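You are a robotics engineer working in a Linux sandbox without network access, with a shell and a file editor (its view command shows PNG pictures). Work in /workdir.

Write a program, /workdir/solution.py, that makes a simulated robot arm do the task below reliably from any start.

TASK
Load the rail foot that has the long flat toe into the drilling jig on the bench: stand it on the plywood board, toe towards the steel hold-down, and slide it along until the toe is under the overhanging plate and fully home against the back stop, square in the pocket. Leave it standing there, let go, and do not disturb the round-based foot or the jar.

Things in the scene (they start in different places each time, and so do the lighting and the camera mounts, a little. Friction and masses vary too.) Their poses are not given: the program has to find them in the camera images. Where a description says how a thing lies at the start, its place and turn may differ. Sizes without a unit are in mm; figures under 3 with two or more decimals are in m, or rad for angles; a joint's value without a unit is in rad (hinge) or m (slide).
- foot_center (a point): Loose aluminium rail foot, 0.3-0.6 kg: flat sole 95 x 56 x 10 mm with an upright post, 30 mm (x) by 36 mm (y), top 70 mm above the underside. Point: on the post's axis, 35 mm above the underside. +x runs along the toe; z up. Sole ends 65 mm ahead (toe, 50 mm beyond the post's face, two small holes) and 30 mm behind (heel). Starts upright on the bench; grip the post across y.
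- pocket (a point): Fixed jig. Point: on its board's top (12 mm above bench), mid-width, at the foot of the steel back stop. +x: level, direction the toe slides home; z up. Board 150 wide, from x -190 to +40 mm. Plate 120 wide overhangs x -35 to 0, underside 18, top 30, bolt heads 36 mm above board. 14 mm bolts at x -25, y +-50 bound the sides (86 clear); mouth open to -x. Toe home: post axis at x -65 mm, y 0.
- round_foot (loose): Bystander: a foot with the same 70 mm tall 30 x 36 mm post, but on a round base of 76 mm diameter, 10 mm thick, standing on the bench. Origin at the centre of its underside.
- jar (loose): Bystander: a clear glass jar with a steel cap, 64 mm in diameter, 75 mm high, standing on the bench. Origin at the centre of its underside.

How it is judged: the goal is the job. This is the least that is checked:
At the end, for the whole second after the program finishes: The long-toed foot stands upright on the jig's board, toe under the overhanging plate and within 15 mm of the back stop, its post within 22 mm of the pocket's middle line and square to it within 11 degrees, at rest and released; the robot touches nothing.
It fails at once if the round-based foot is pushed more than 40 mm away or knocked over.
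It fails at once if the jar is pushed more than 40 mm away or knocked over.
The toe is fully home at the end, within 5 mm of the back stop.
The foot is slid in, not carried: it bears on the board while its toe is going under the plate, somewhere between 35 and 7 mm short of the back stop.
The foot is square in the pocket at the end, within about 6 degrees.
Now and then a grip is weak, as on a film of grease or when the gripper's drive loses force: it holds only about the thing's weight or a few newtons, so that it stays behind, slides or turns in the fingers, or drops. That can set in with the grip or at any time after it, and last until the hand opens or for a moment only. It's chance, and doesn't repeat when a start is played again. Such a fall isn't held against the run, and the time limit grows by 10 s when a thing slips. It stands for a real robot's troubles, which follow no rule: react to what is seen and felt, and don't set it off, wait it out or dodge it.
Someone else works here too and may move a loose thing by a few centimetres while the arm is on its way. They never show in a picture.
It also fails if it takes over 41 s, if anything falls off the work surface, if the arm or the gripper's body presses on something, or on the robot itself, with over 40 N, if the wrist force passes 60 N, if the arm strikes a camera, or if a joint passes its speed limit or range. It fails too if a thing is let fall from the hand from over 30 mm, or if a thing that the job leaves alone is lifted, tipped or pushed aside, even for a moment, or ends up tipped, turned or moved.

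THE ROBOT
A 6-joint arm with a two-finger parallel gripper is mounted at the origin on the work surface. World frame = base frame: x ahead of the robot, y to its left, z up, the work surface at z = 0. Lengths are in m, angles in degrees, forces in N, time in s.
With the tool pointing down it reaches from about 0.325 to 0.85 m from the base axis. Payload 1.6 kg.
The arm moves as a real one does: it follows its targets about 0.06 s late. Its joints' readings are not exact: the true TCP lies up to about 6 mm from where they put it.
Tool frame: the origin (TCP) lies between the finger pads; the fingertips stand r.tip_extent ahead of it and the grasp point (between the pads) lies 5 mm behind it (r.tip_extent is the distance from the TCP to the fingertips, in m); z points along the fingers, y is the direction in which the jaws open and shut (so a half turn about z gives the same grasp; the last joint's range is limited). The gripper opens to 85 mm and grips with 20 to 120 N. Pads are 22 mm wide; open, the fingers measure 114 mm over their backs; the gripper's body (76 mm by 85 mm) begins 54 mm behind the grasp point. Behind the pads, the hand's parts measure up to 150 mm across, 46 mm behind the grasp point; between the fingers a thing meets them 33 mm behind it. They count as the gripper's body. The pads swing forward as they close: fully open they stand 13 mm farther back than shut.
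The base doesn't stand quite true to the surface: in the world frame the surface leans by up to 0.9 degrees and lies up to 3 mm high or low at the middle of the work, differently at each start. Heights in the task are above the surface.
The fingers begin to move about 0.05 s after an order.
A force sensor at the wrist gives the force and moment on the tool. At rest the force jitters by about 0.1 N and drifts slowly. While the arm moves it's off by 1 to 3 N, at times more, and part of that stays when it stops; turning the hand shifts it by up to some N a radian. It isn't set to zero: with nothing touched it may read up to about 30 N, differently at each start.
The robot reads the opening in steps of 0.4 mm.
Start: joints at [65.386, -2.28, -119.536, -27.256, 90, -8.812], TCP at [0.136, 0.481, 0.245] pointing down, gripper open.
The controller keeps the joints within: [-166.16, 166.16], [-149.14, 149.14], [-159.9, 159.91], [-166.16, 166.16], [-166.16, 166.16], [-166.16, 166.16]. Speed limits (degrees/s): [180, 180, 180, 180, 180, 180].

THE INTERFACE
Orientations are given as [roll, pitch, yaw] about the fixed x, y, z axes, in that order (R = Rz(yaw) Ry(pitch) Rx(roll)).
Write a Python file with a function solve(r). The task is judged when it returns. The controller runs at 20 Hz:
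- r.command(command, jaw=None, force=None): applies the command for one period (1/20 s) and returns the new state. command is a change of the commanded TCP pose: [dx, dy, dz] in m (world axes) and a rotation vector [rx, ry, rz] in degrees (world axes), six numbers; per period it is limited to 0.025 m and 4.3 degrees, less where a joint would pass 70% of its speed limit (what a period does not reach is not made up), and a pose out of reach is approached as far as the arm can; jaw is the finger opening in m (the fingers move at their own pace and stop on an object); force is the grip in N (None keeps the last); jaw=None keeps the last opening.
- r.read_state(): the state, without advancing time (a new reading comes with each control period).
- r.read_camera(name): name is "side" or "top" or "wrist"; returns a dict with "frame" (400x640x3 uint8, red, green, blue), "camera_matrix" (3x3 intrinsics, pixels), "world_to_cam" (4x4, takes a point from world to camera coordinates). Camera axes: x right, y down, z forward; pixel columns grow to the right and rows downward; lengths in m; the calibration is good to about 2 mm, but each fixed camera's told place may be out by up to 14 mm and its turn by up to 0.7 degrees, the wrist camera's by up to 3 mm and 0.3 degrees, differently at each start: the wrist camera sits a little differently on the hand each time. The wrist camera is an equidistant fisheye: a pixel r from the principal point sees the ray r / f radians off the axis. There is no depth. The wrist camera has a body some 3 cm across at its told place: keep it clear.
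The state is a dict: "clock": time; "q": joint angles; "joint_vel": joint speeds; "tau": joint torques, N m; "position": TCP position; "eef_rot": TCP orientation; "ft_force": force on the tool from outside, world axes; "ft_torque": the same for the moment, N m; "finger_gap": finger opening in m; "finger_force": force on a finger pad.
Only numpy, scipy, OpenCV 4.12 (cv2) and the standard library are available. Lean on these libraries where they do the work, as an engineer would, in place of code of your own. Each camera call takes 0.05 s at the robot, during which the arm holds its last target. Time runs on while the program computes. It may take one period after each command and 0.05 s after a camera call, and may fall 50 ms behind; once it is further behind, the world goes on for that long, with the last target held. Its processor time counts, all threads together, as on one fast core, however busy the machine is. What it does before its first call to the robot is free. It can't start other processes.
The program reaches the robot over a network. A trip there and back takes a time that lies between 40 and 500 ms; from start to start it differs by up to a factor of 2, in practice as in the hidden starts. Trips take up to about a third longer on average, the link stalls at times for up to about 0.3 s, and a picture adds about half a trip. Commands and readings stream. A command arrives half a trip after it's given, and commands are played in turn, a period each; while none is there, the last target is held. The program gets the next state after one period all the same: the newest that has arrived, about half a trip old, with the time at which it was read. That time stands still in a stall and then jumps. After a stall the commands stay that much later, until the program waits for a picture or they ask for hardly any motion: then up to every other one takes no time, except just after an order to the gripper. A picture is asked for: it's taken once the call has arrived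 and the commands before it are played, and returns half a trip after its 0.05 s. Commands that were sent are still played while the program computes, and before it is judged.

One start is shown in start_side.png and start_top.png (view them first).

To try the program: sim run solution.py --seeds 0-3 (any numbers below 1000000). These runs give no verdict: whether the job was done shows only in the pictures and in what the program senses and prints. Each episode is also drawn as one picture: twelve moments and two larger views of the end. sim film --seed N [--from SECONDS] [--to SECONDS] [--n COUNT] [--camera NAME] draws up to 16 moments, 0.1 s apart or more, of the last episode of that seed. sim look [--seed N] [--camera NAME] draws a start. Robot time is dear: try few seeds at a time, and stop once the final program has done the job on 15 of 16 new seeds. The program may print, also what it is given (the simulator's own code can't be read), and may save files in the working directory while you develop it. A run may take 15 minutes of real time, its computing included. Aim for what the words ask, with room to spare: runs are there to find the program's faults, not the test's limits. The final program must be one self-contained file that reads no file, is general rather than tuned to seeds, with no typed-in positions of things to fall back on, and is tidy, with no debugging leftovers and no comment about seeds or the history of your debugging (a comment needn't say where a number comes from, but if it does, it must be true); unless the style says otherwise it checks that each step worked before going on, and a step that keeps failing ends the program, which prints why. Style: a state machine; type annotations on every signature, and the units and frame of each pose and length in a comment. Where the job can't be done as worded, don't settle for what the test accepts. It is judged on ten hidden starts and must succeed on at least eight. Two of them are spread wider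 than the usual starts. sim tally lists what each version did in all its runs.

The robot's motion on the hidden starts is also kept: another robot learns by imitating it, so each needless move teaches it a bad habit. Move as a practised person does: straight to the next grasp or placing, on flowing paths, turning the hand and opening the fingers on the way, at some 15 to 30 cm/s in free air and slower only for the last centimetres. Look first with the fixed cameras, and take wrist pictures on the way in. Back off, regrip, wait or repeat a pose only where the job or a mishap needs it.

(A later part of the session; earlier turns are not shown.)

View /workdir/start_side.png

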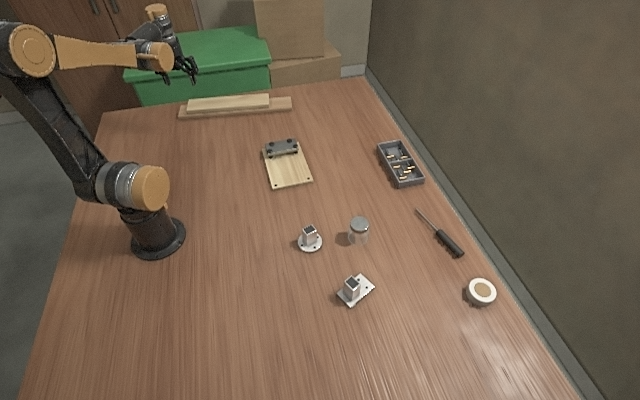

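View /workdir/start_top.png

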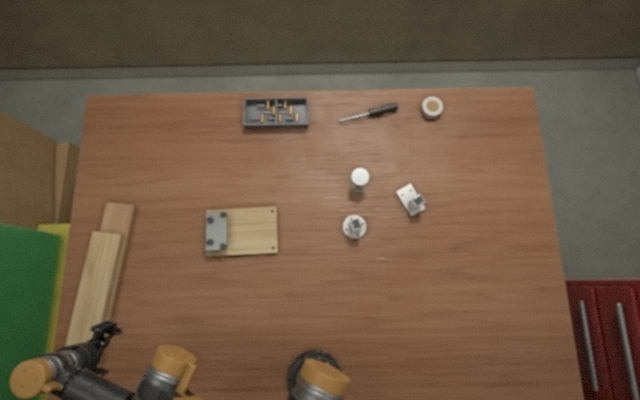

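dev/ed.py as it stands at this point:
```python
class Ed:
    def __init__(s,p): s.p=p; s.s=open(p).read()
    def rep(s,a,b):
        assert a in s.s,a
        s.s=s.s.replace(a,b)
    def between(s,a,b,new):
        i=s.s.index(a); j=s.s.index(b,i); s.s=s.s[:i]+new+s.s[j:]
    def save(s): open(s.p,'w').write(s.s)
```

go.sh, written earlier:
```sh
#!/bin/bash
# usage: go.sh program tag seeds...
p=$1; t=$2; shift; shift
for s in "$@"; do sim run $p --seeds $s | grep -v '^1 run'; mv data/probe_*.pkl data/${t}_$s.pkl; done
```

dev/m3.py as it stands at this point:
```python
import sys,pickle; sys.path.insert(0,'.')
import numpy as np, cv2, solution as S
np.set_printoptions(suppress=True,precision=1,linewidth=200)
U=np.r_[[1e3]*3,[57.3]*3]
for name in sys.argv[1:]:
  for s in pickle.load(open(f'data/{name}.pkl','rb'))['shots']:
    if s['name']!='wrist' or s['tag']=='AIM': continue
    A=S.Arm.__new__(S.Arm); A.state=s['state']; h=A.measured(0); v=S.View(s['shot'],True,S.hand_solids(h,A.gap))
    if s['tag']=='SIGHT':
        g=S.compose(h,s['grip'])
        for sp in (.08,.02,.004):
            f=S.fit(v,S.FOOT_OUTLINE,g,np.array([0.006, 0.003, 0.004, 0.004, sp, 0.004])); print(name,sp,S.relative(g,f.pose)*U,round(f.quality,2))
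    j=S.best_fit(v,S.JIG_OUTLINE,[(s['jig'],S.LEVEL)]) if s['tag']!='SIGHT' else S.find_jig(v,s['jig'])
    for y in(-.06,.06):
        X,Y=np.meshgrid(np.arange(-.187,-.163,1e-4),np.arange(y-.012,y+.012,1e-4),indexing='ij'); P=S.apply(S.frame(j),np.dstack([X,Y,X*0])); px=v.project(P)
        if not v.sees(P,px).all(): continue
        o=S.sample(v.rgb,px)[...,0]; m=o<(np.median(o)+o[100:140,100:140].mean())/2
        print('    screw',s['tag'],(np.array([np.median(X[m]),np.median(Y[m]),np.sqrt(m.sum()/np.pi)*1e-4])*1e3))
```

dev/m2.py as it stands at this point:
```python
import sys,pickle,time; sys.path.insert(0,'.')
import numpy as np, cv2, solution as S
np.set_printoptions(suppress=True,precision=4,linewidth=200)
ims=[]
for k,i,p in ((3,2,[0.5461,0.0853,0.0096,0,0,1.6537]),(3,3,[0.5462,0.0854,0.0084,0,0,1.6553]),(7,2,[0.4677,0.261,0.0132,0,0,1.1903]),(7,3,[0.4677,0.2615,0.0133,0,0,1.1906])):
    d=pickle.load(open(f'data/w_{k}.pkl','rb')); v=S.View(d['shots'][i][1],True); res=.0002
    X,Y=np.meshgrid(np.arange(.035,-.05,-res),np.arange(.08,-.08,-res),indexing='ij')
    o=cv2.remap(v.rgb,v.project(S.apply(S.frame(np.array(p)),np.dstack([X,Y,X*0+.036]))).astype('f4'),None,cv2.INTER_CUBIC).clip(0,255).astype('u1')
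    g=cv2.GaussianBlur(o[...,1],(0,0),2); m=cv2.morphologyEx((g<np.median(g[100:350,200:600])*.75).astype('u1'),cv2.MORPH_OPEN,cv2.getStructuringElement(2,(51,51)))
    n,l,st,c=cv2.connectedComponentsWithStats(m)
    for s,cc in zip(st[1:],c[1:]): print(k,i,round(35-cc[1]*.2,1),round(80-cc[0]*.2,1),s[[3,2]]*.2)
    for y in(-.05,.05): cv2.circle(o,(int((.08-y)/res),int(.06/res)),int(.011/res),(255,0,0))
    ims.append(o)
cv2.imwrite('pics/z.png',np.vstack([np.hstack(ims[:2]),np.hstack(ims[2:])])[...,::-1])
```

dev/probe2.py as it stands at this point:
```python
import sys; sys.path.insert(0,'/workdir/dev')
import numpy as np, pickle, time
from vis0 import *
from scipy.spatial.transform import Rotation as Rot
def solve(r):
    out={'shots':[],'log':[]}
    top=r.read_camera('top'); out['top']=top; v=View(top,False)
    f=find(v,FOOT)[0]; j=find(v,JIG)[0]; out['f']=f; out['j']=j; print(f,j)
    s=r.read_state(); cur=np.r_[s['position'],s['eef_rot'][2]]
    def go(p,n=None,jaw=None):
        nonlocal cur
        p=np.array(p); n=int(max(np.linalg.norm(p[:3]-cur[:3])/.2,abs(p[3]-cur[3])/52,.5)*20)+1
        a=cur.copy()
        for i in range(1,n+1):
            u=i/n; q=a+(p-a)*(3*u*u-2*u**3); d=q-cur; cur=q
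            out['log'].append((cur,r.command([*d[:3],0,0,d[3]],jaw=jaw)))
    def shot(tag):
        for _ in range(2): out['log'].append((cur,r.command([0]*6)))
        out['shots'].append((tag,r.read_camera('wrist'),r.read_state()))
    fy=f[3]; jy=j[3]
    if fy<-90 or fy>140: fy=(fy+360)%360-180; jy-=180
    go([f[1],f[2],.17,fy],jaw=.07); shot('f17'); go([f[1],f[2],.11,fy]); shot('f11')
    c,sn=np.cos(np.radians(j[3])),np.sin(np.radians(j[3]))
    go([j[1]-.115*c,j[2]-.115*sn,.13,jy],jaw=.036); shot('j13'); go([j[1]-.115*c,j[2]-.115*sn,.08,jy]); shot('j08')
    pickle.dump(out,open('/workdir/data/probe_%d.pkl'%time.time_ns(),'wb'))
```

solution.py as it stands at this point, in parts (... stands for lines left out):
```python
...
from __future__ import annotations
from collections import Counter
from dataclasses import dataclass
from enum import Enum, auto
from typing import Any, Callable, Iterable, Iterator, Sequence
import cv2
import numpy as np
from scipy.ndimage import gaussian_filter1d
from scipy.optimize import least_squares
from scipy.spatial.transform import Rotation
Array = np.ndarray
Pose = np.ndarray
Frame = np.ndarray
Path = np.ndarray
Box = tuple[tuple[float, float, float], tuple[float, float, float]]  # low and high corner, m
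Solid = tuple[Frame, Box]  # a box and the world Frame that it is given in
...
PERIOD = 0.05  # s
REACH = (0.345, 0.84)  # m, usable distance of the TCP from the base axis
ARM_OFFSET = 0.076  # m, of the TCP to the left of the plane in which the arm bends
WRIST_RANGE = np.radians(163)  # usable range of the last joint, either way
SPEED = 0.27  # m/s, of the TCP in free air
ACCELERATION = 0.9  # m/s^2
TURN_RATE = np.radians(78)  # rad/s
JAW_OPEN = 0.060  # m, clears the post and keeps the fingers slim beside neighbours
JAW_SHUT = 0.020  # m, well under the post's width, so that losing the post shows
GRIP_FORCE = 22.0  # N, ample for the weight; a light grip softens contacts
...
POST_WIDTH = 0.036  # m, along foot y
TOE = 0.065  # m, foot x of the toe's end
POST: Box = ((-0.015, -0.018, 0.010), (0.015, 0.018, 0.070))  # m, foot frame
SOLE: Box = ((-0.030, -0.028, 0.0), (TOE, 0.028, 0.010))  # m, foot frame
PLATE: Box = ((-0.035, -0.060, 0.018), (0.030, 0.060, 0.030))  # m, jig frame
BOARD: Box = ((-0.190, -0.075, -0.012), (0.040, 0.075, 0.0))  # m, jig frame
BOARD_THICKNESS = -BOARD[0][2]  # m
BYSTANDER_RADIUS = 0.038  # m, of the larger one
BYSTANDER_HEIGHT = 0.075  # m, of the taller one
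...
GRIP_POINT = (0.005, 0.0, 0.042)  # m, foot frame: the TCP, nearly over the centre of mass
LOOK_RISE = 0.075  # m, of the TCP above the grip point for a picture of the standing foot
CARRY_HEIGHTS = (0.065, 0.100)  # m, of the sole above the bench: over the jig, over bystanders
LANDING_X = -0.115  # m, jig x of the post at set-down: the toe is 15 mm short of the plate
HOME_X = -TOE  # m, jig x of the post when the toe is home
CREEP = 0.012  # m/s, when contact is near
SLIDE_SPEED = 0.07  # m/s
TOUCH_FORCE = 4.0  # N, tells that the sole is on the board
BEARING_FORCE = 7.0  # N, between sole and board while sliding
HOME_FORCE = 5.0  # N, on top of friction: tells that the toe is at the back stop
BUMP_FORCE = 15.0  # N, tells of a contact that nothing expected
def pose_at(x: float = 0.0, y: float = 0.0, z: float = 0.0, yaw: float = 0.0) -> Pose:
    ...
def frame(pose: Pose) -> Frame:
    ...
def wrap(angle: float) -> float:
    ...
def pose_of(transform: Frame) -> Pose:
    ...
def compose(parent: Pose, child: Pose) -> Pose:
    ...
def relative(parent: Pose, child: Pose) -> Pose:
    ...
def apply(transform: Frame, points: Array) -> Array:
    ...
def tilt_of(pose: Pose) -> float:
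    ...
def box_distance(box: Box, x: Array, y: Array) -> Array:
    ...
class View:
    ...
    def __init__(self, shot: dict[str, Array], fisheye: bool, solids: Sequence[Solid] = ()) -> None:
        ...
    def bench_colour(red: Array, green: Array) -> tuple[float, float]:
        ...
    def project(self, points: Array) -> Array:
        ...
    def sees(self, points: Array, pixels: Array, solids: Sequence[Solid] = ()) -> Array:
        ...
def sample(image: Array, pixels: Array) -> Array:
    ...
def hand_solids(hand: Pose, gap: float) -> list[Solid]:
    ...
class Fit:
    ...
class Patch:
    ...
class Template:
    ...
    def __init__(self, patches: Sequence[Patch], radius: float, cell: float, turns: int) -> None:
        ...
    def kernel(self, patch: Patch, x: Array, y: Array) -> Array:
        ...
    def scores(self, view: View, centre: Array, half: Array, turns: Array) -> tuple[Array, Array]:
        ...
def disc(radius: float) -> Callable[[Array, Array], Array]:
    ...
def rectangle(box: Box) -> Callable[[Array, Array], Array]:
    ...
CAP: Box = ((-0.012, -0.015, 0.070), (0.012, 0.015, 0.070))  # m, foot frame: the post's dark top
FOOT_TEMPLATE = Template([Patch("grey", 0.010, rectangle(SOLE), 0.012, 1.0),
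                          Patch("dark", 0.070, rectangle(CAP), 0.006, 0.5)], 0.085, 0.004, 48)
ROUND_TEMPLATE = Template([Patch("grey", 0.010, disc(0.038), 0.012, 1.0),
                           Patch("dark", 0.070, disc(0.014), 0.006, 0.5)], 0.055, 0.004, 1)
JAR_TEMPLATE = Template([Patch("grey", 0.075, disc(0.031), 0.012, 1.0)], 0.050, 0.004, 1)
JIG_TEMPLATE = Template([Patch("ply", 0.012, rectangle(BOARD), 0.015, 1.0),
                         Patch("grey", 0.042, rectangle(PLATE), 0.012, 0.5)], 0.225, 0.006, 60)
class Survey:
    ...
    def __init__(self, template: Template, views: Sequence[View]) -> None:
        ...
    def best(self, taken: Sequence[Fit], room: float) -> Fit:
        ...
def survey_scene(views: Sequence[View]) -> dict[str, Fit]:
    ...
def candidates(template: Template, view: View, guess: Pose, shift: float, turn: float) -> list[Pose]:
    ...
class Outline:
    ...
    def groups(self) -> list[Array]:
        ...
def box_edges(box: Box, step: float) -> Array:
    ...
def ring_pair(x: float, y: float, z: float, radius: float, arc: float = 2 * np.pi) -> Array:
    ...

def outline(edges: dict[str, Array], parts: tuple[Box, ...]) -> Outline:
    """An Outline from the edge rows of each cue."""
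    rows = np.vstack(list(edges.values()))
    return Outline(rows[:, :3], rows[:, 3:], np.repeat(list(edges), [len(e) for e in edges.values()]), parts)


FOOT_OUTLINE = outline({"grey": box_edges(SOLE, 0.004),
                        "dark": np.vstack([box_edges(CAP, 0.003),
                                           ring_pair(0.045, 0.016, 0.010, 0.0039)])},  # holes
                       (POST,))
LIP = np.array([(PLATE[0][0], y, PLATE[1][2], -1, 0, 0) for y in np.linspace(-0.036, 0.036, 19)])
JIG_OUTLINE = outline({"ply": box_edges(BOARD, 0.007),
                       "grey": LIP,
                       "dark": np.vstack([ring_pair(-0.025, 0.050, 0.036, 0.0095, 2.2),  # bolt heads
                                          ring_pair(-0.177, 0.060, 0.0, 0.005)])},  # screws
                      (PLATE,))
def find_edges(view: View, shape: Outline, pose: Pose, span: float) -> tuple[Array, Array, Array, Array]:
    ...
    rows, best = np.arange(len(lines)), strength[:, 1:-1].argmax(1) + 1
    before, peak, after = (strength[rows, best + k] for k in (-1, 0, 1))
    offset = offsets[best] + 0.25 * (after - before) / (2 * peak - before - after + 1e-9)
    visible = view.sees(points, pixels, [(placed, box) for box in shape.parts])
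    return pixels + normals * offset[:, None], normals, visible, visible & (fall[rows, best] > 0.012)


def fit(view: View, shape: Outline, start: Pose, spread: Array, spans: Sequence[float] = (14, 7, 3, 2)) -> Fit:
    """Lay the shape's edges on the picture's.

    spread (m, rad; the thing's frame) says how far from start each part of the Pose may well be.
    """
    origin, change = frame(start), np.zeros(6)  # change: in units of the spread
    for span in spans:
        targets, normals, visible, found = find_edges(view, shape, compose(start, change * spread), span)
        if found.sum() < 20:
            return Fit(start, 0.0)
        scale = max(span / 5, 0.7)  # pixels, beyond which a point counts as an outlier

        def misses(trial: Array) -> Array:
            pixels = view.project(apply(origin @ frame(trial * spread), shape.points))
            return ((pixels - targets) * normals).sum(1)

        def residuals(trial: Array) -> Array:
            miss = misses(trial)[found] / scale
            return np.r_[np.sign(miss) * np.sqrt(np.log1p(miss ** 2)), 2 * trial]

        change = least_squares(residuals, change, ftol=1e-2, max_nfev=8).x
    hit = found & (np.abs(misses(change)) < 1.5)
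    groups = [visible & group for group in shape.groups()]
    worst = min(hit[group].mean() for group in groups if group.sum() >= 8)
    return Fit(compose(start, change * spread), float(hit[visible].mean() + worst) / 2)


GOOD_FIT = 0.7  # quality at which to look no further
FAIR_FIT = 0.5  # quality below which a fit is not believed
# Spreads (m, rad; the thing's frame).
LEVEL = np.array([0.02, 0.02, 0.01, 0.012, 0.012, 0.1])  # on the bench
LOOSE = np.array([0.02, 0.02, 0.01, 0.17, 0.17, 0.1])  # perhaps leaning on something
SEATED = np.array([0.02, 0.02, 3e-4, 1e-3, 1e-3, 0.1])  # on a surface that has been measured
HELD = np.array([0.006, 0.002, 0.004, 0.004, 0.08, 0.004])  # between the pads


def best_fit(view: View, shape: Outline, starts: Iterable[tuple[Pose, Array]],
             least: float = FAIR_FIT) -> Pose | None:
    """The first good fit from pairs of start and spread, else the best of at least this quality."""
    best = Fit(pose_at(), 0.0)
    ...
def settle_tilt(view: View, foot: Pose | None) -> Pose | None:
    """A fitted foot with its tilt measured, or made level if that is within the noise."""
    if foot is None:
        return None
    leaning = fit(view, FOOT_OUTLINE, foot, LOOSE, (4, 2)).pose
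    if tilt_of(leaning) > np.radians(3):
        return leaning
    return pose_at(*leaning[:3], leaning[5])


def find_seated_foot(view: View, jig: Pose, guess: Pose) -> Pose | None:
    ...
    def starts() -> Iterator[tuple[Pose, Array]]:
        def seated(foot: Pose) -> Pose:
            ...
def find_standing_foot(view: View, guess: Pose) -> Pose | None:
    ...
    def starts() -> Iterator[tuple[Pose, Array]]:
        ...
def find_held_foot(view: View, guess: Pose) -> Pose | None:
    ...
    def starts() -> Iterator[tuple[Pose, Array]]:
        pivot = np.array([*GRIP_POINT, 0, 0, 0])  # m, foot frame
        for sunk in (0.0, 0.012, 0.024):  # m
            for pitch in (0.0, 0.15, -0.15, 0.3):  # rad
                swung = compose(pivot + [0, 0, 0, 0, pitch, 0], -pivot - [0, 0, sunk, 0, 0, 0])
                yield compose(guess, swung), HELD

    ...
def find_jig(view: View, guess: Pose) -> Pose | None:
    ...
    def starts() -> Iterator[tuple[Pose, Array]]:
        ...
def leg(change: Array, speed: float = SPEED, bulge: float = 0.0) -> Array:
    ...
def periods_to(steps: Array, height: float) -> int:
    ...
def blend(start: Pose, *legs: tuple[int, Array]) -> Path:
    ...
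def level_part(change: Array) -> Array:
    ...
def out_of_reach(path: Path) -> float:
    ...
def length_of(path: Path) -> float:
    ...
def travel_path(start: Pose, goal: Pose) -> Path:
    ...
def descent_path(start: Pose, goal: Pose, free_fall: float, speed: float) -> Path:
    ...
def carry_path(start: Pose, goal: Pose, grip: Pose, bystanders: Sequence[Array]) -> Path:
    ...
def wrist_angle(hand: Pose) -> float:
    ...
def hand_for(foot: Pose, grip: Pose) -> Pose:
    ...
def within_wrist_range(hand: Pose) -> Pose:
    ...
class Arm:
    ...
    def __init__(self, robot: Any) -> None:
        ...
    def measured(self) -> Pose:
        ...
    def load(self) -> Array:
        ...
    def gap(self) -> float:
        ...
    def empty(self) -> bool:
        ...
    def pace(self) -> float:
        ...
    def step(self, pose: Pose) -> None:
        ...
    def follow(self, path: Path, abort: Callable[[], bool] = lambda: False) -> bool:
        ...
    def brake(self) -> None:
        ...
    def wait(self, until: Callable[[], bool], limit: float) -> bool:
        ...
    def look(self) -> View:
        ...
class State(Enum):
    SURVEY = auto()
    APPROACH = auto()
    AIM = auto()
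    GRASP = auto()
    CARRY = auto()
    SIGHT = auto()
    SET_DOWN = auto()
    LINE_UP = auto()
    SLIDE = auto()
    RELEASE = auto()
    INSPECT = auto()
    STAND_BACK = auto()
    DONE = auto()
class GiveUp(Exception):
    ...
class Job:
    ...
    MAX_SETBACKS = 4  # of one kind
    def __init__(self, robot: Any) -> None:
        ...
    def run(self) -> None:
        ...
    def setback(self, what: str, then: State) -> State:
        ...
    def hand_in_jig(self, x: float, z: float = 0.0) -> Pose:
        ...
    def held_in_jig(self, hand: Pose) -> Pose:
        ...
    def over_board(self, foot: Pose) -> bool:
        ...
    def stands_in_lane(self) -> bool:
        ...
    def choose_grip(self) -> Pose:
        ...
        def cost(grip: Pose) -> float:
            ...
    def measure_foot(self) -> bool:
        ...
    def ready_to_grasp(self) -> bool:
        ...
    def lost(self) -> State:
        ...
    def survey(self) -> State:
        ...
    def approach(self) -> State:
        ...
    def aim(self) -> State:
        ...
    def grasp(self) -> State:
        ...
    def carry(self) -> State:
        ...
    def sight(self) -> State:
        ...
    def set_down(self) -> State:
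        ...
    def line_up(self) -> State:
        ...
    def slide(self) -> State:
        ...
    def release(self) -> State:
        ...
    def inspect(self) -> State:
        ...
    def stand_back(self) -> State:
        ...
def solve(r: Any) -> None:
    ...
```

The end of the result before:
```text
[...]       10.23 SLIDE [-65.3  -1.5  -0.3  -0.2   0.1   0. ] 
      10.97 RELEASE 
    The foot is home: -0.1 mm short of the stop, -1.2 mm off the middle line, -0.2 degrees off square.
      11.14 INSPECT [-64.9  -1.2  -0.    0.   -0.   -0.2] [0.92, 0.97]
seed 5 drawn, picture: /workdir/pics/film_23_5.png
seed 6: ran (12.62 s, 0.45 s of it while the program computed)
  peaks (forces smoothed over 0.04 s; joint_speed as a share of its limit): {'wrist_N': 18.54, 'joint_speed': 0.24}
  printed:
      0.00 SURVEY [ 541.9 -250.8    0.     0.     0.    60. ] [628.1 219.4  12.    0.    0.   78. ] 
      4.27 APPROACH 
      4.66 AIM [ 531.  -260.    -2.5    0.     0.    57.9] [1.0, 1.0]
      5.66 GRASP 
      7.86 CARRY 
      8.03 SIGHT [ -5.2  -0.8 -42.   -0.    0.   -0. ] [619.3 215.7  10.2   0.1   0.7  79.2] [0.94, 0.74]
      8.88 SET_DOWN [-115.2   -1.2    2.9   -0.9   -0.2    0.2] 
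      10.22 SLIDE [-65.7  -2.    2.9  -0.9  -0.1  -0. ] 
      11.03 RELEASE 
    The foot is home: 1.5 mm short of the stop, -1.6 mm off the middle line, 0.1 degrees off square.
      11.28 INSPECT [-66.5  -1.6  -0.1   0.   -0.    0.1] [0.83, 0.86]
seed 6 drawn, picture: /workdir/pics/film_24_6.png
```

```bash
cd /workdir; cat > dev/held.py <<'EOF'
import sys,pickle; sys.path.insert(0,'.')
import numpy as np, cv2, solution as S
np.set_printoptions(suppress=True,precision=1,linewidth=200)
U=np.r_[[1e3]*3,[57.3]*3]; ims=[]
for name in sys.argv[1:]:
  for s in pickle.load(open(f'data/{name}.pkl','rb'))['shots']:
    if s['tag']!='SIGHT': continue
    A=S.Arm.__new__(S.Arm); A.state=s['state']; A.target=np.zeros(6); h=A.measured(); v=S.View(s['shot'],True,S.hand_solids(h,A.gap))
    g=S.compose(h,s['grip']); f=S.fit(v,S.FOOT_OUTLINE,g,S.HELD*[1,1,.5,1,.05,1]); p=f.pose; print(name,S.relative(g,p)*U,round(f.quality,2))
    im=cv2.resize(s['shot']['frame'],None,fx=3,fy=3,interpolation=cv2.INTER_CUBIC)
    shape=S.FOOT_OUTLINE
    t,n,vis,found=S.find_edges(v,shape,p,2); px=v.project(S.apply(S.frame(p),shape.points)); miss=((px-t)*n).sum(1)
    for a,vv,f,m in zip(px,vis,found,miss):
        if vv: cv2.circle(im,tuple(((a+.5)*3*8).astype(int)),14, (255,0,0) if not f else (255,160,0) if abs(m)>1.5 else (0,255,0),-1,cv2.LINE_AA,3)
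    im=im[330:1130,700:1200].copy(); cv2.putText(im,name,(10,30),0,.8,(255,255,255),2); ims.append(im)
while len(ims)%4: ims.append(ims[0]*0)
cv2.imwrite('pics/z.png',np.vstack([np.hstack(ims[i:i+4]) for i in range(0,len(ims),4)])[...,::-1])
EOF
python3 dev/held.py b_1 b_2 c_0 c_5 a_7 b_3 c_4 c_6
```

View /workdir/pics/z.png

```text
b_1 [ 2.1 -2.7 -1.1 -0.  -0.1  0.1] 0.65
b_2 [ 0.7  0.3 -0.4 -0.  -0.1  0.1] 0.66
c_0 [ 0.7  1.3 -0.3 -0.1 -0.1  0. ] 0.72
c_5 [ 1.   1.4  1.4 -0.1  0.1 -0. ] 0.81
a_7 [-1.7  1.8 -2.  -0.  -0.   0.1] 1.0
b_3 [-2.9  0.4  0.5 -0.  -0.1  0.1] 0.6
c_4 [ 1.1 -0.1 -0.8 -0.  -0.1 -0. ] 0.72
c_6 [-0.2 -1.1 -3.  -0.  -0.   0. ] 0.97
```

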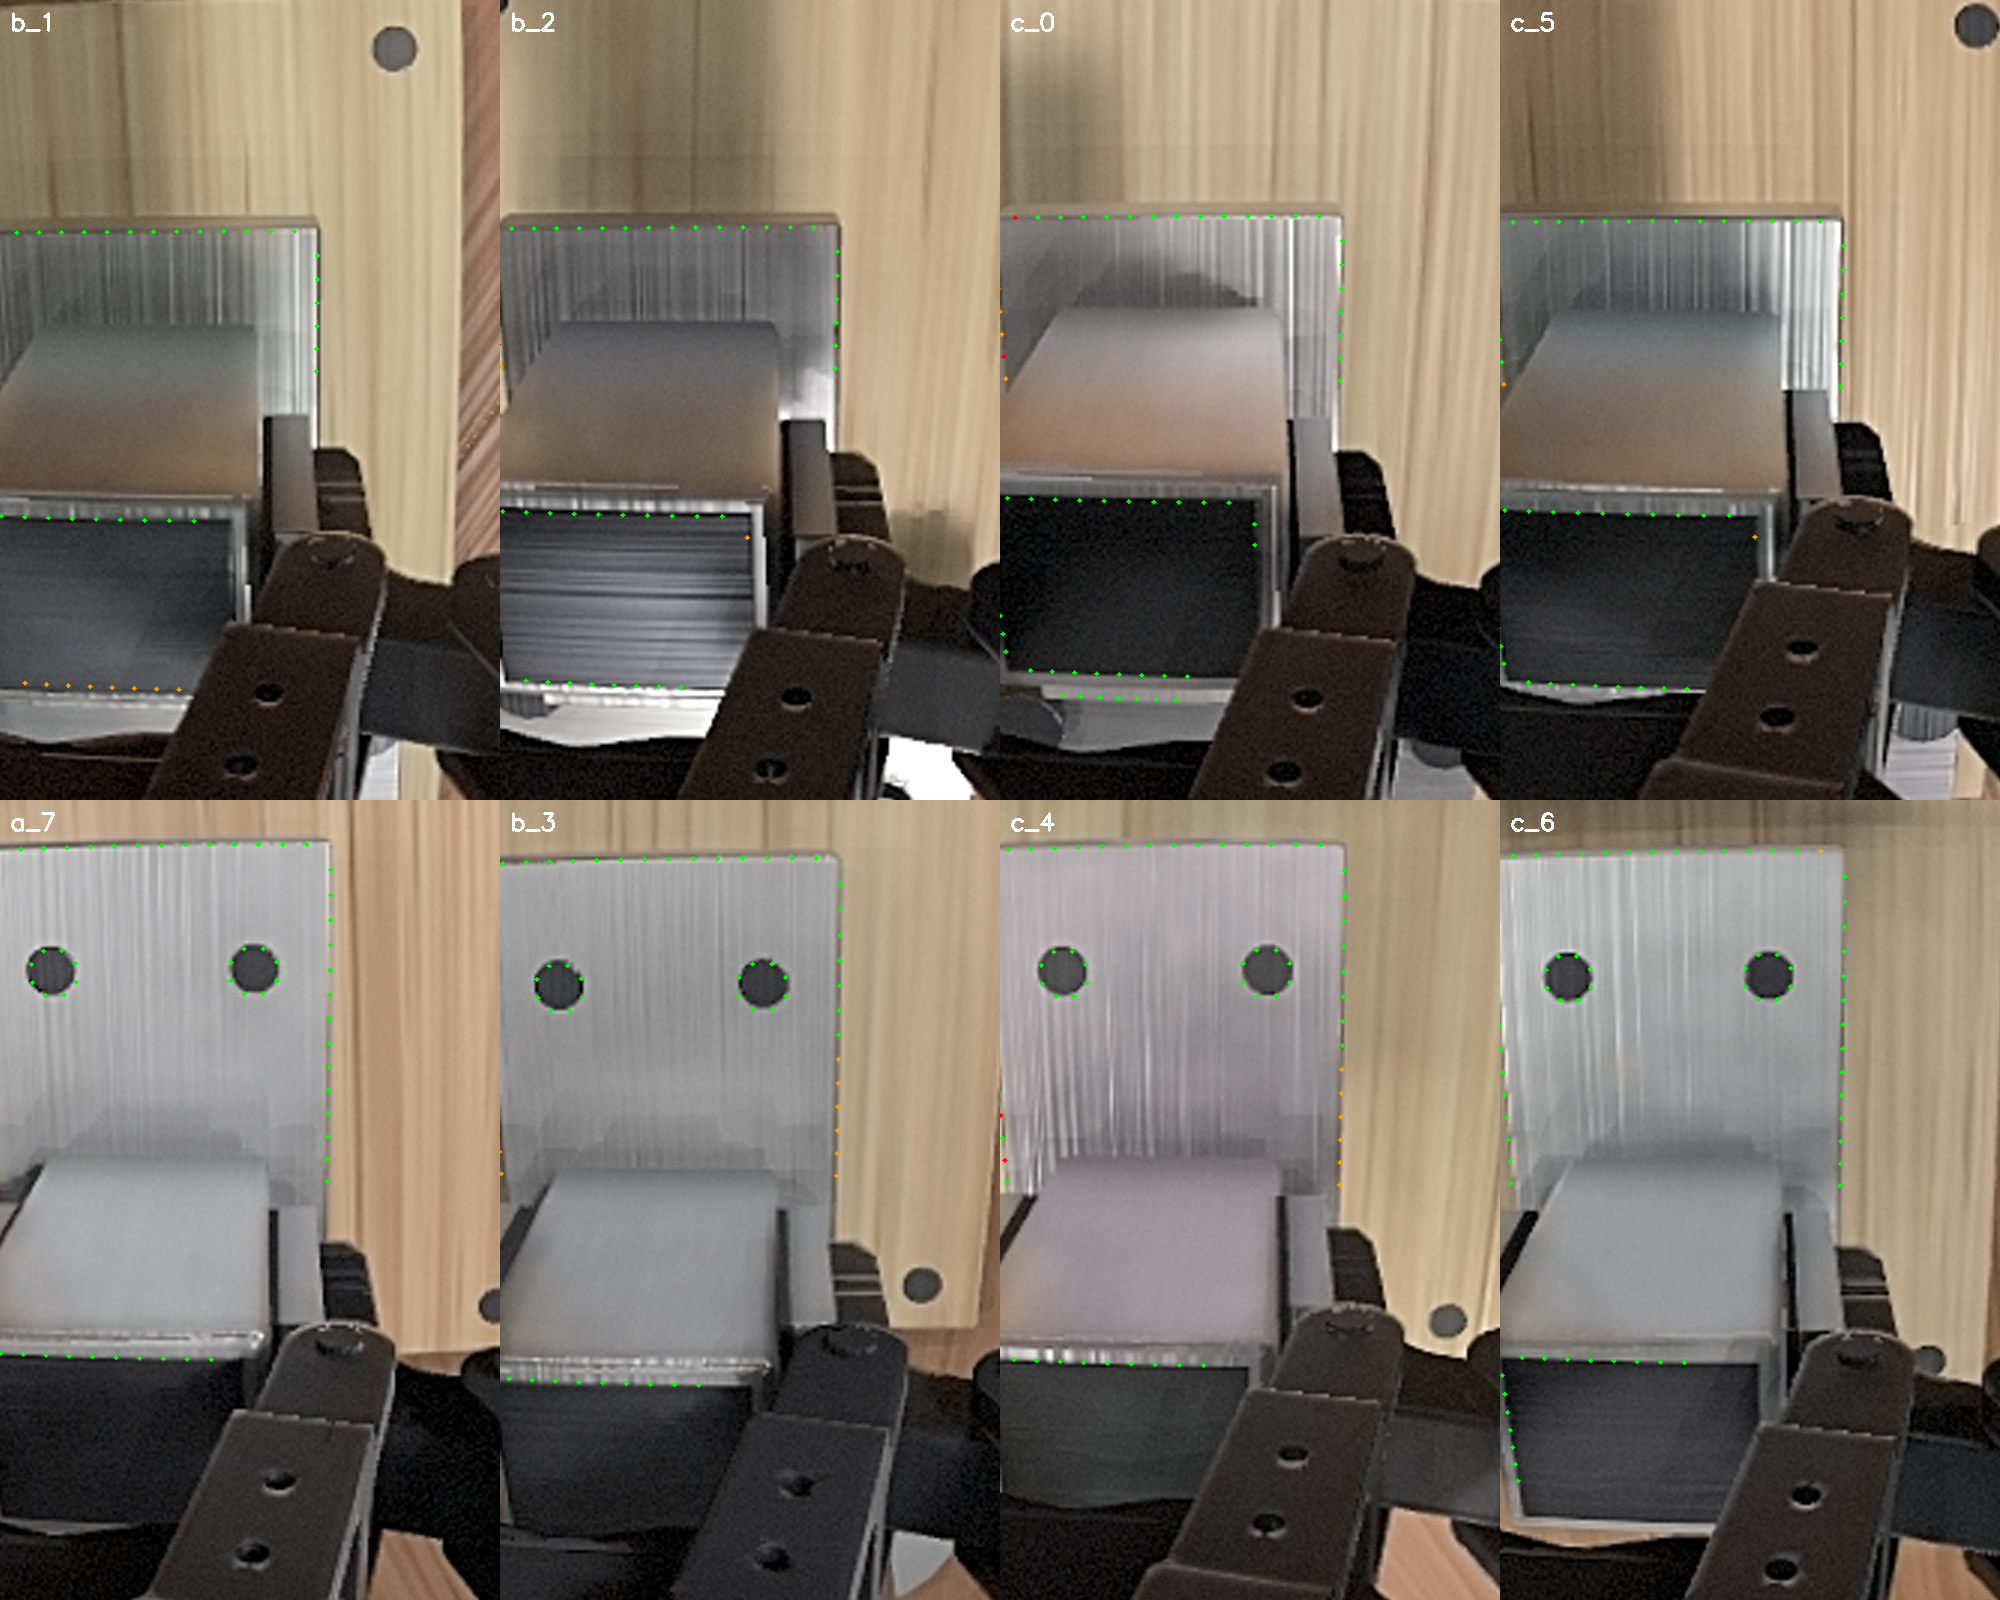

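```bash
cd /workdir; python3 - <<'EOF'
import sys; sys.path.insert(0,'dev')
from ed import Ed
e=Ed('solution.py')
e.rep("(14, 7, 3, 2)","(14, 7, 3, 3)")
e.rep("    hit = found & (np.abs(misses(change)) < 1.5)\n","""    pose = compose(start, change * spread)
    ranges = np.linalg.norm(apply(frame(pose), shape.points) - view.eye, axis=1)  # m
    hit = found & (np.abs(misses(change)) < np.maximum(CHAMFER * view.intrinsics[0, 0] / ranges, 1.5))
""")
e.rep("Fit(compose(start, change * spread), float(hit","Fit(pose, float(hit")
e.rep("FOOT_OUTLINE = outline(","CHAMFER = 0.0011  # m, by which a bevelled edge may seem out of place\nFOOT_OUTLINE = outline(")
e.rep("HELD = np.array([0.006, 0.002, 0.004, 0.004, 0.08, 0.004])  # between the pads","HELD = np.array([0.006, 0.002, 0.002, 0.004, 0.004, 0.004])  # between the pads, as it was taken\nSLIPPED = np.array([0.006, 0.002, 0.006, 0.004, 0.08, 0.004])  # between the pads, sunk or swung")
e.rep("        pivot = np.array([*GRIP","        yield guess, HELD\n        pivot = np.array([*GRIP")
e.rep("yield compose(guess, swung), HELD","yield compose(guess, swung), SLIPPED")
e.rep("(4, 2)).pose","(4, 3)).pose")
e.save()
EOF
python3 dev/resid.py a_7 b_1 b_2 b_3 c_0 c_4 c_5 c_6 | sort -s -k2,2 | cut -c1-90
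cat > dev/inject.py <<'EOF'
import sys; sys.path[:0]=['/workdir','/workdir/dev']
import numpy as np, logged, solution as S
MODE=open('/workdir/dev/mode').read().split()
def solve(r):
    m=dict(n=0,fired=None)
    def hook(t,c,jaw,force):
        j=t.job; kind=MODE[0]; m['n']+=1
        if m['fired'] is None:
            rel=j.held_in_jig(j.arm.target)
            go={'drop':lambda:t.tag=='CARRY' and S.box_distance(S.BOARD,*rel[:2])<float(MODE[1]) and rel[2]>.03,
                'stay':lambda:t.tag=='CARRY','slide':lambda:t.tag=='SLIDE' and rel[0]>float(MODE[1])}[kind]()
            if go: m['fired']=m['n']; print('   inject',MODE,j.arm.state['clock']); return c,float(MODE[3]),force
        elif m['n']-m['fired']==int(MODE[2]) and t.tag in('CARRY','SLIDE'): return c,S.JAW_SHUT,force
        return c,jaw,force
    logged.run(r,hook)
EOF
echo stay 0 9 0.040 > dev/mode; dev/go.sh dev/inject.py i 8; echo drop 0.045 4 0.042 > dev/mode; dev/go.sh dev/inject.py i 9;  echo slide -0.09 99 0.040 > dev/mode; dev/go.sh dev/inject.py i 10
```

```text
a_7 AIM [ 424.6 -282.5   -9.     0.     0.   -47.2] [0.93, 0.93, 0.93] d10+x:0.1 d10-x:-0.
b_1 AIM [ 441.3  -27.4   -5.8    0.     0.  -103.3] [1.0, 1.0, 1.0] d10+x:0.5 d10-x:-0.5 d
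b_2 AIM [652.3 -81.5  -8.7   0.    0.  147.2] [1.0, 1.0, 1.0] d10+x:0.6 d10-x:-0.6 d10y:-0
b_3 AIM [ 614.2 -291.3   -8.6    0.     0.    45.5] [1.0, 1.0, 1.0] d10+x:-0.1 d10-x:-0.2 
c_0 AIM [ 536.7 -105.3   -4.2    0.     0.   164.6] [0.92, 0.92, 0.91] d10+x:0.5 d10-x:-0.
c_4 AIM [ 561.7 -107.5   -6.5    0.     0.   -72.4] [1.0, 1.0, 1.0] d10+x:0.2 d10-x:-0.4 d
c_5 AIM [ 565.1  -35.9   -9.8    0.     0.  -110.4] [1.0, 1.0, 1.0] d10+x:0.6 d10-x:-0.9 d
c_6 AIM [ 531.  -260.    -2.5    0.     0.    57.9] [1.0, 1.0, 1.0] d10+x:0.1 d10-x:-0.2 d
a_7 HELD [-1.7  1.8 -2.  -0.  -0.   0.1] [1.0] d10+x:0.7 d10-x:-0.6 d10y:-0.3 d70+x:-0.1 g
b_1 HELD [ 2.3 -2.7 -1.5 -0.  -0.1  0.1] [0.78] d70+x:2.4 d70-x:0.1 g10-x:-0.4 g10y:-0.1
b_2 HELD [-2.5  0.2 -3.1 -0.  11.8  0. ] [0.68, 0.68, 0.68, 0.68, 0.7] d70-x:0.0 d70y:2.4 
b_3 HELD [-2.9  0.4  0.5 -0.  -0.1  0.1] [1.0] d10+x:0.7 d10-x:-0.8 d10y:-0.1 d70+x:-0.4 g
c_0 HELD [ 0.6  1.3 -0.3 -0.1 -0.1  0. ] [0.9] d70+x:0.6 d70-x:1.2 d70y:0.1 g10+x:1.1 g10-
c_4 HELD [ 1.1 -0.1 -0.8 -0.  -0.1 -0. ] [0.91] d10+x:0.8 d10-x:-0.9 d10y:0.0 d70+x:-0.2 g
c_5 HELD [ 1.   1.4  1.4 -0.1  0.1 -0. ] [0.95] d70+x:0.3 d70-x:-0.1 d70y:-0.1 g10-x:0.3 g
c_6 HELD [-0.2 -1.1 -3.  -0.  -0.   0. ] [1.0] d10+x:0.5 d10-x:-0.4 d10y:0.1 d70+x:-0.2 d7
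a_7 JIG  [468.4 261.5  11.2   0.2   0.1  68.3] [0.88] d36+x:-0.5 d36y:0.4 g30-x:-0.2 p0y:-
b_1 JIG  [553.3 267.8   4.8   0.1   0.2 122.1] [1.0] d0+x:-0.2 d0-x:0.1 d0y:0.1 p0-x:-0.1 
b_2 JIG  [504.1 295.6   7.9   0.1   0.   58.1] [1.0] d0+x:-0.3 d0-x:-0.0 d0y:0.1 p0-x:-0.1
b_3 JIG  [546.9  85.8   6.1   0.1  -0.2  94.7] [0.49, 0.92] d0y:-0.3 d36+x:-0.4 d36y:0.2 g
c_0 JIG  [626.1 159.1  10.7   0.1   0.1  52.7] [1.0] d0+x:0.2 d0-x:0.1 d0y:0.1 p0-x:0.0 p0
c_4 JIG  [631.1 212.    5.1  -0.    0.6  57.5] [0.99] d36+x:-0.2 d36y:-0.0 g30-x:-0.1 p0y:
c_5 JIG  [667.5 204.3   4.9   0.1   0.1  72.5] [0.9] d0+x:-0.2 d0-x:-0.0 d0y:0.1 p0-x:-0.1
c_6 JIG  [619.3 215.7  10.1   0.    0.7  79.2] [0.74] d36+x:-0.2 d36y:0.0 g30-x:-0.1 p0y:-
a_7 JIG2 [468.3 260.8  10.9  -0.2   0.2  68.4] [0.86] d0y:-0.2 d36+x:-0.1 d36y:1.4 g30-x:-
b_1 JIG2 [553.3 267.9   5.7  -0.3   0.9 122.1] [0.96] d0+x:-0.6 d0-x:0.6 d0y:0.0 d36+x:-0.
b_2 JIG2 [504.1 295.2   7.8   0.4   0.2  58.1] [0.9] d0+x:-0.4 d0-x:0.2 d0y:-0.0 d36+x:-0.
b_3 JIG2 [546.7  85.1   5.6  -0.2  -0.1  94.8] [0.97] d0y:-0.1 d36+x:0.3 d36y:1.3 g30-x:0.
c_0 JIG2 [626.  158.6  10.7   0.2  -0.   52.7] [0.93] d0+x:-0.4 d0-x:0.3 d0y:-0.1 d36+x:0.
c_4 JIG2 [631.1 211.2   4.5  -0.5   1.3  57.6] [0.9] d0y:-0.0 d36+x:0.2 d36y:1.0 g30-x:-0.
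c_5 JIG2 [667.3 204.    5.7   0.5   0.4  72.5] [0.94] d0+x:-0.5 d0-x:0.3 d0y:0.1 d36+x:-0.
c_6 JIG2 [619.3 215.4   9.3  -0.6   1.3  79.3] [0.84] d0y:-0.1 d36+x:-0.0 d36y:0.7 g30-x:-
a_7 SEAT [-66.4  -3.   -0.1   0.   -0.   -0.4] [0.88] d70+x:-0.0 d70-x:-0.1 d70y:0.0 g10y:
b_1 SEAT [-66.7   3.   -0.   -0.   -0.   -2.1] [0.82] d70+x:0.1 d70-x:0.6 d70y:0.0 g10-x:-
b_2 SEAT [-64.7  -0.3   0.   -0.    0.   -0.1] [0.81] d70+x:0.4 d70-x:0.1 d70y:-0.0 g10-x:
b_3 SEAT [-66.2  -0.1  -0.    0.   -0.   -0.8] [0.92] d70+x:0.1 d70-x:0.2 d70y:-0.0 g10y:-
c_0 SEAT [-64.4  -0.5   0.1   0.    0.   -0.2] [1.0] d70+x:0.1 d70-x:-0.1 d70y:0.3 g10-x:0
c_4 SEAT [-66.1  -1.   -0.1   0.   -0.   -0.6] [0.98] d70+x:-0.0 d70-x:-0.0 d70y:-0.0 g10y
c_5 SEAT [-64.9  -1.2  -0.    0.   -0.   -0.2] [1.0] d70+x:0.2 d70-x:0.4 d70y:0.3 g10-x:-0
c_6 SEAT [-66.5  -1.6  -0.1   0.   -0.    0.1] [0.86] d70+x:0.0 d70-x:0.1 d70y:0.1 g10y:-0
seed 8: ran (15.11 s, 0.46 s of it while the program computed)
  peaks (forces smoothed over 0.04 s; joint_speed as a share of its limit): {'wrist_N': 12.53, 'joint_speed': 0.39}; upsets: ['foot was moved 16 mm at 3.6 s']
  printed:
      0.00 SURVEY [ 508.1 -197.9    0.     0.     0.    -7.5] [378.  176.4  12.    0.    0.  108. ] 
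      3.97 APPROACH 
      4.28 AIM [ 513.2 -170.8   -5.6    0.     0.   -10.2] [1.0, 1.0]
      5.28 GRASP 
       inject ['stay', '0', '9', '0.040'] 5.2833
    6.1 s: the foot slipped out of the fingers
      6.09 CARRY 
      6.53 APPROACH 
      6.67 AIM [ 512.8 -171.3   -6.1    0.     0.   -10.3] [0.96, 0.95]
      7.71 GRASP 
      9.92 CARRY 
      10.04 SIGHT [ -6.    0.5 -42.   -0.    0.    0. ] [374.5 191.7   8.4  -0.1   0.3 110. ] [0.98, 0.43, 1.0]
      11.26 SET_DOWN [-116.3   -1.5   -0.2   -0.7    0.2    0. ] 
      12.70 SLIDE [-67.   -0.6  -0.8  -0.5   0.3  -0.1] 
      13.56 RELEASE 
    The foot is home: 1.2 mm short of the stop, -0.7 mm off the middle line, -0.6 degrees off square.
      13.79 INSPECT [-66.2  -0.7  -0.    0.   -0.   -0.6] [0.91, 0.98]
seed 8 drawn, picture: /workdir/pics/film_25_8.png
seed 9: ran (15.57 s, 0.54 s of it while the program computed)
  peaks (forces smoothed over 0.04 s; joint_speed as a share of its limit): {'wrist_N': 11.44, 'joint_speed': 0.38}; upsets: ['foot was moved 22 mm at 2.9 s']
  printed:
      0.00 SURVEY [509.8 -10.6   0.    0.    0.  -45. ] [570.7 299.1  12.    0.    0.  108. ] 
      3.38 APPROACH 
      3.53 AIM [478.1 -29.2  -8.    0.    0.  -41.2] [1.0, 1.0]
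      4.63 GRASP 
       inject ['drop', '0.045', '4', '0.042'] 5.8833
    6.4 s: the foot slipped out of the fingers
      6.43 CARRY 
      6.88 APPROACH 
      7.03 AIM [528.   79.5  -1.    3.   -8.6  16.5] [0.55, 0.11, 0.86, 0.86]
      8.45 GRASP 
      10.30 CARRY 
      10.43 SIGHT [ -4.9  -1.2 -42.    0.    0.    0. ] [571.5 300.4   4.5  -0.    0.6 109.3] [0.85, 1.0]
      11.38 SET_DOWN [-114.9   -1.9    1.6   -0.8    0.    -0.1] 
      13.18 SLIDE [-65.7  -1.1   1.6  -0.7   0.5  -0.1] 
      14.03 RELEASE 
    The foot is home: 1.1 mm short of the stop, -1.1 mm off the middle line, -0.0 degrees off square.
      14.24 INSPECT [-66.1  -1.1   0.    0.   -0.   -0. ] [0.96, 0.8]
seed 9 drawn, picture: /workdir/pics/film_26_9.png
seed 10: ran (16.79 s, 0.56 s of it while the program computed)
  peaks (forces smoothed over 0.04 s; joint_speed as a share of its limit): {'wrist_N': 24.34, 'joint_speed': 0.38}
  printed:
      0.00 SURVEY [ 684.  -160.1    0.     0.     0.   -75. ] [632.9 150.2  12.    0.    0.   60. ] 
      4.23 APPROACH 
      4.45 AIM [ 684.9 -170.2  -10.4    0.     0.   -72.1] [1.0, 1.0]
      5.76 GRASP 
      8.11 CARRY 
      8.46 SIGHT [ -4.2   1.3 -42.    0.    0.    0. ] [628.6 143.3   6.3   0.3   0.5  62.5] [1.0, 0.93]
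      9.56 SET_DOWN [-113.5   -0.8   -0.    -0.9   -0.2    0.1] 
       inject ['slide', '-0.09', '99', '0.040'] 10.0083
      11.21 SLIDE [-58.6  -0.3  -3.6  -0.8  -0.    0. ] 
      11.85 RELEASE 
    12.0 s: the foot is not home
      12.00 INSPECT [-83.7   0.2  -0.1   0.   -0.    0.7] [0.86, 0.45, 0.92]
      13.12 GRASP 
      13.12 LINE_UP 
      14.37 SLIDE [-66.9  -2.7   1.9  -0.4   0.2   0.6] 
      15.21 RELEASE 
    The foot is home: 1.7 mm short of the stop, -0.8 mm off the middle line, 0.1 degrees off square.
      15.46 INSPECT [-66.7  -0.8  -0.    0.   -0.    0.1] [0.94, 0.98]
seed 10 drawn, picture: /workdir/pics/film_27_10.png
```

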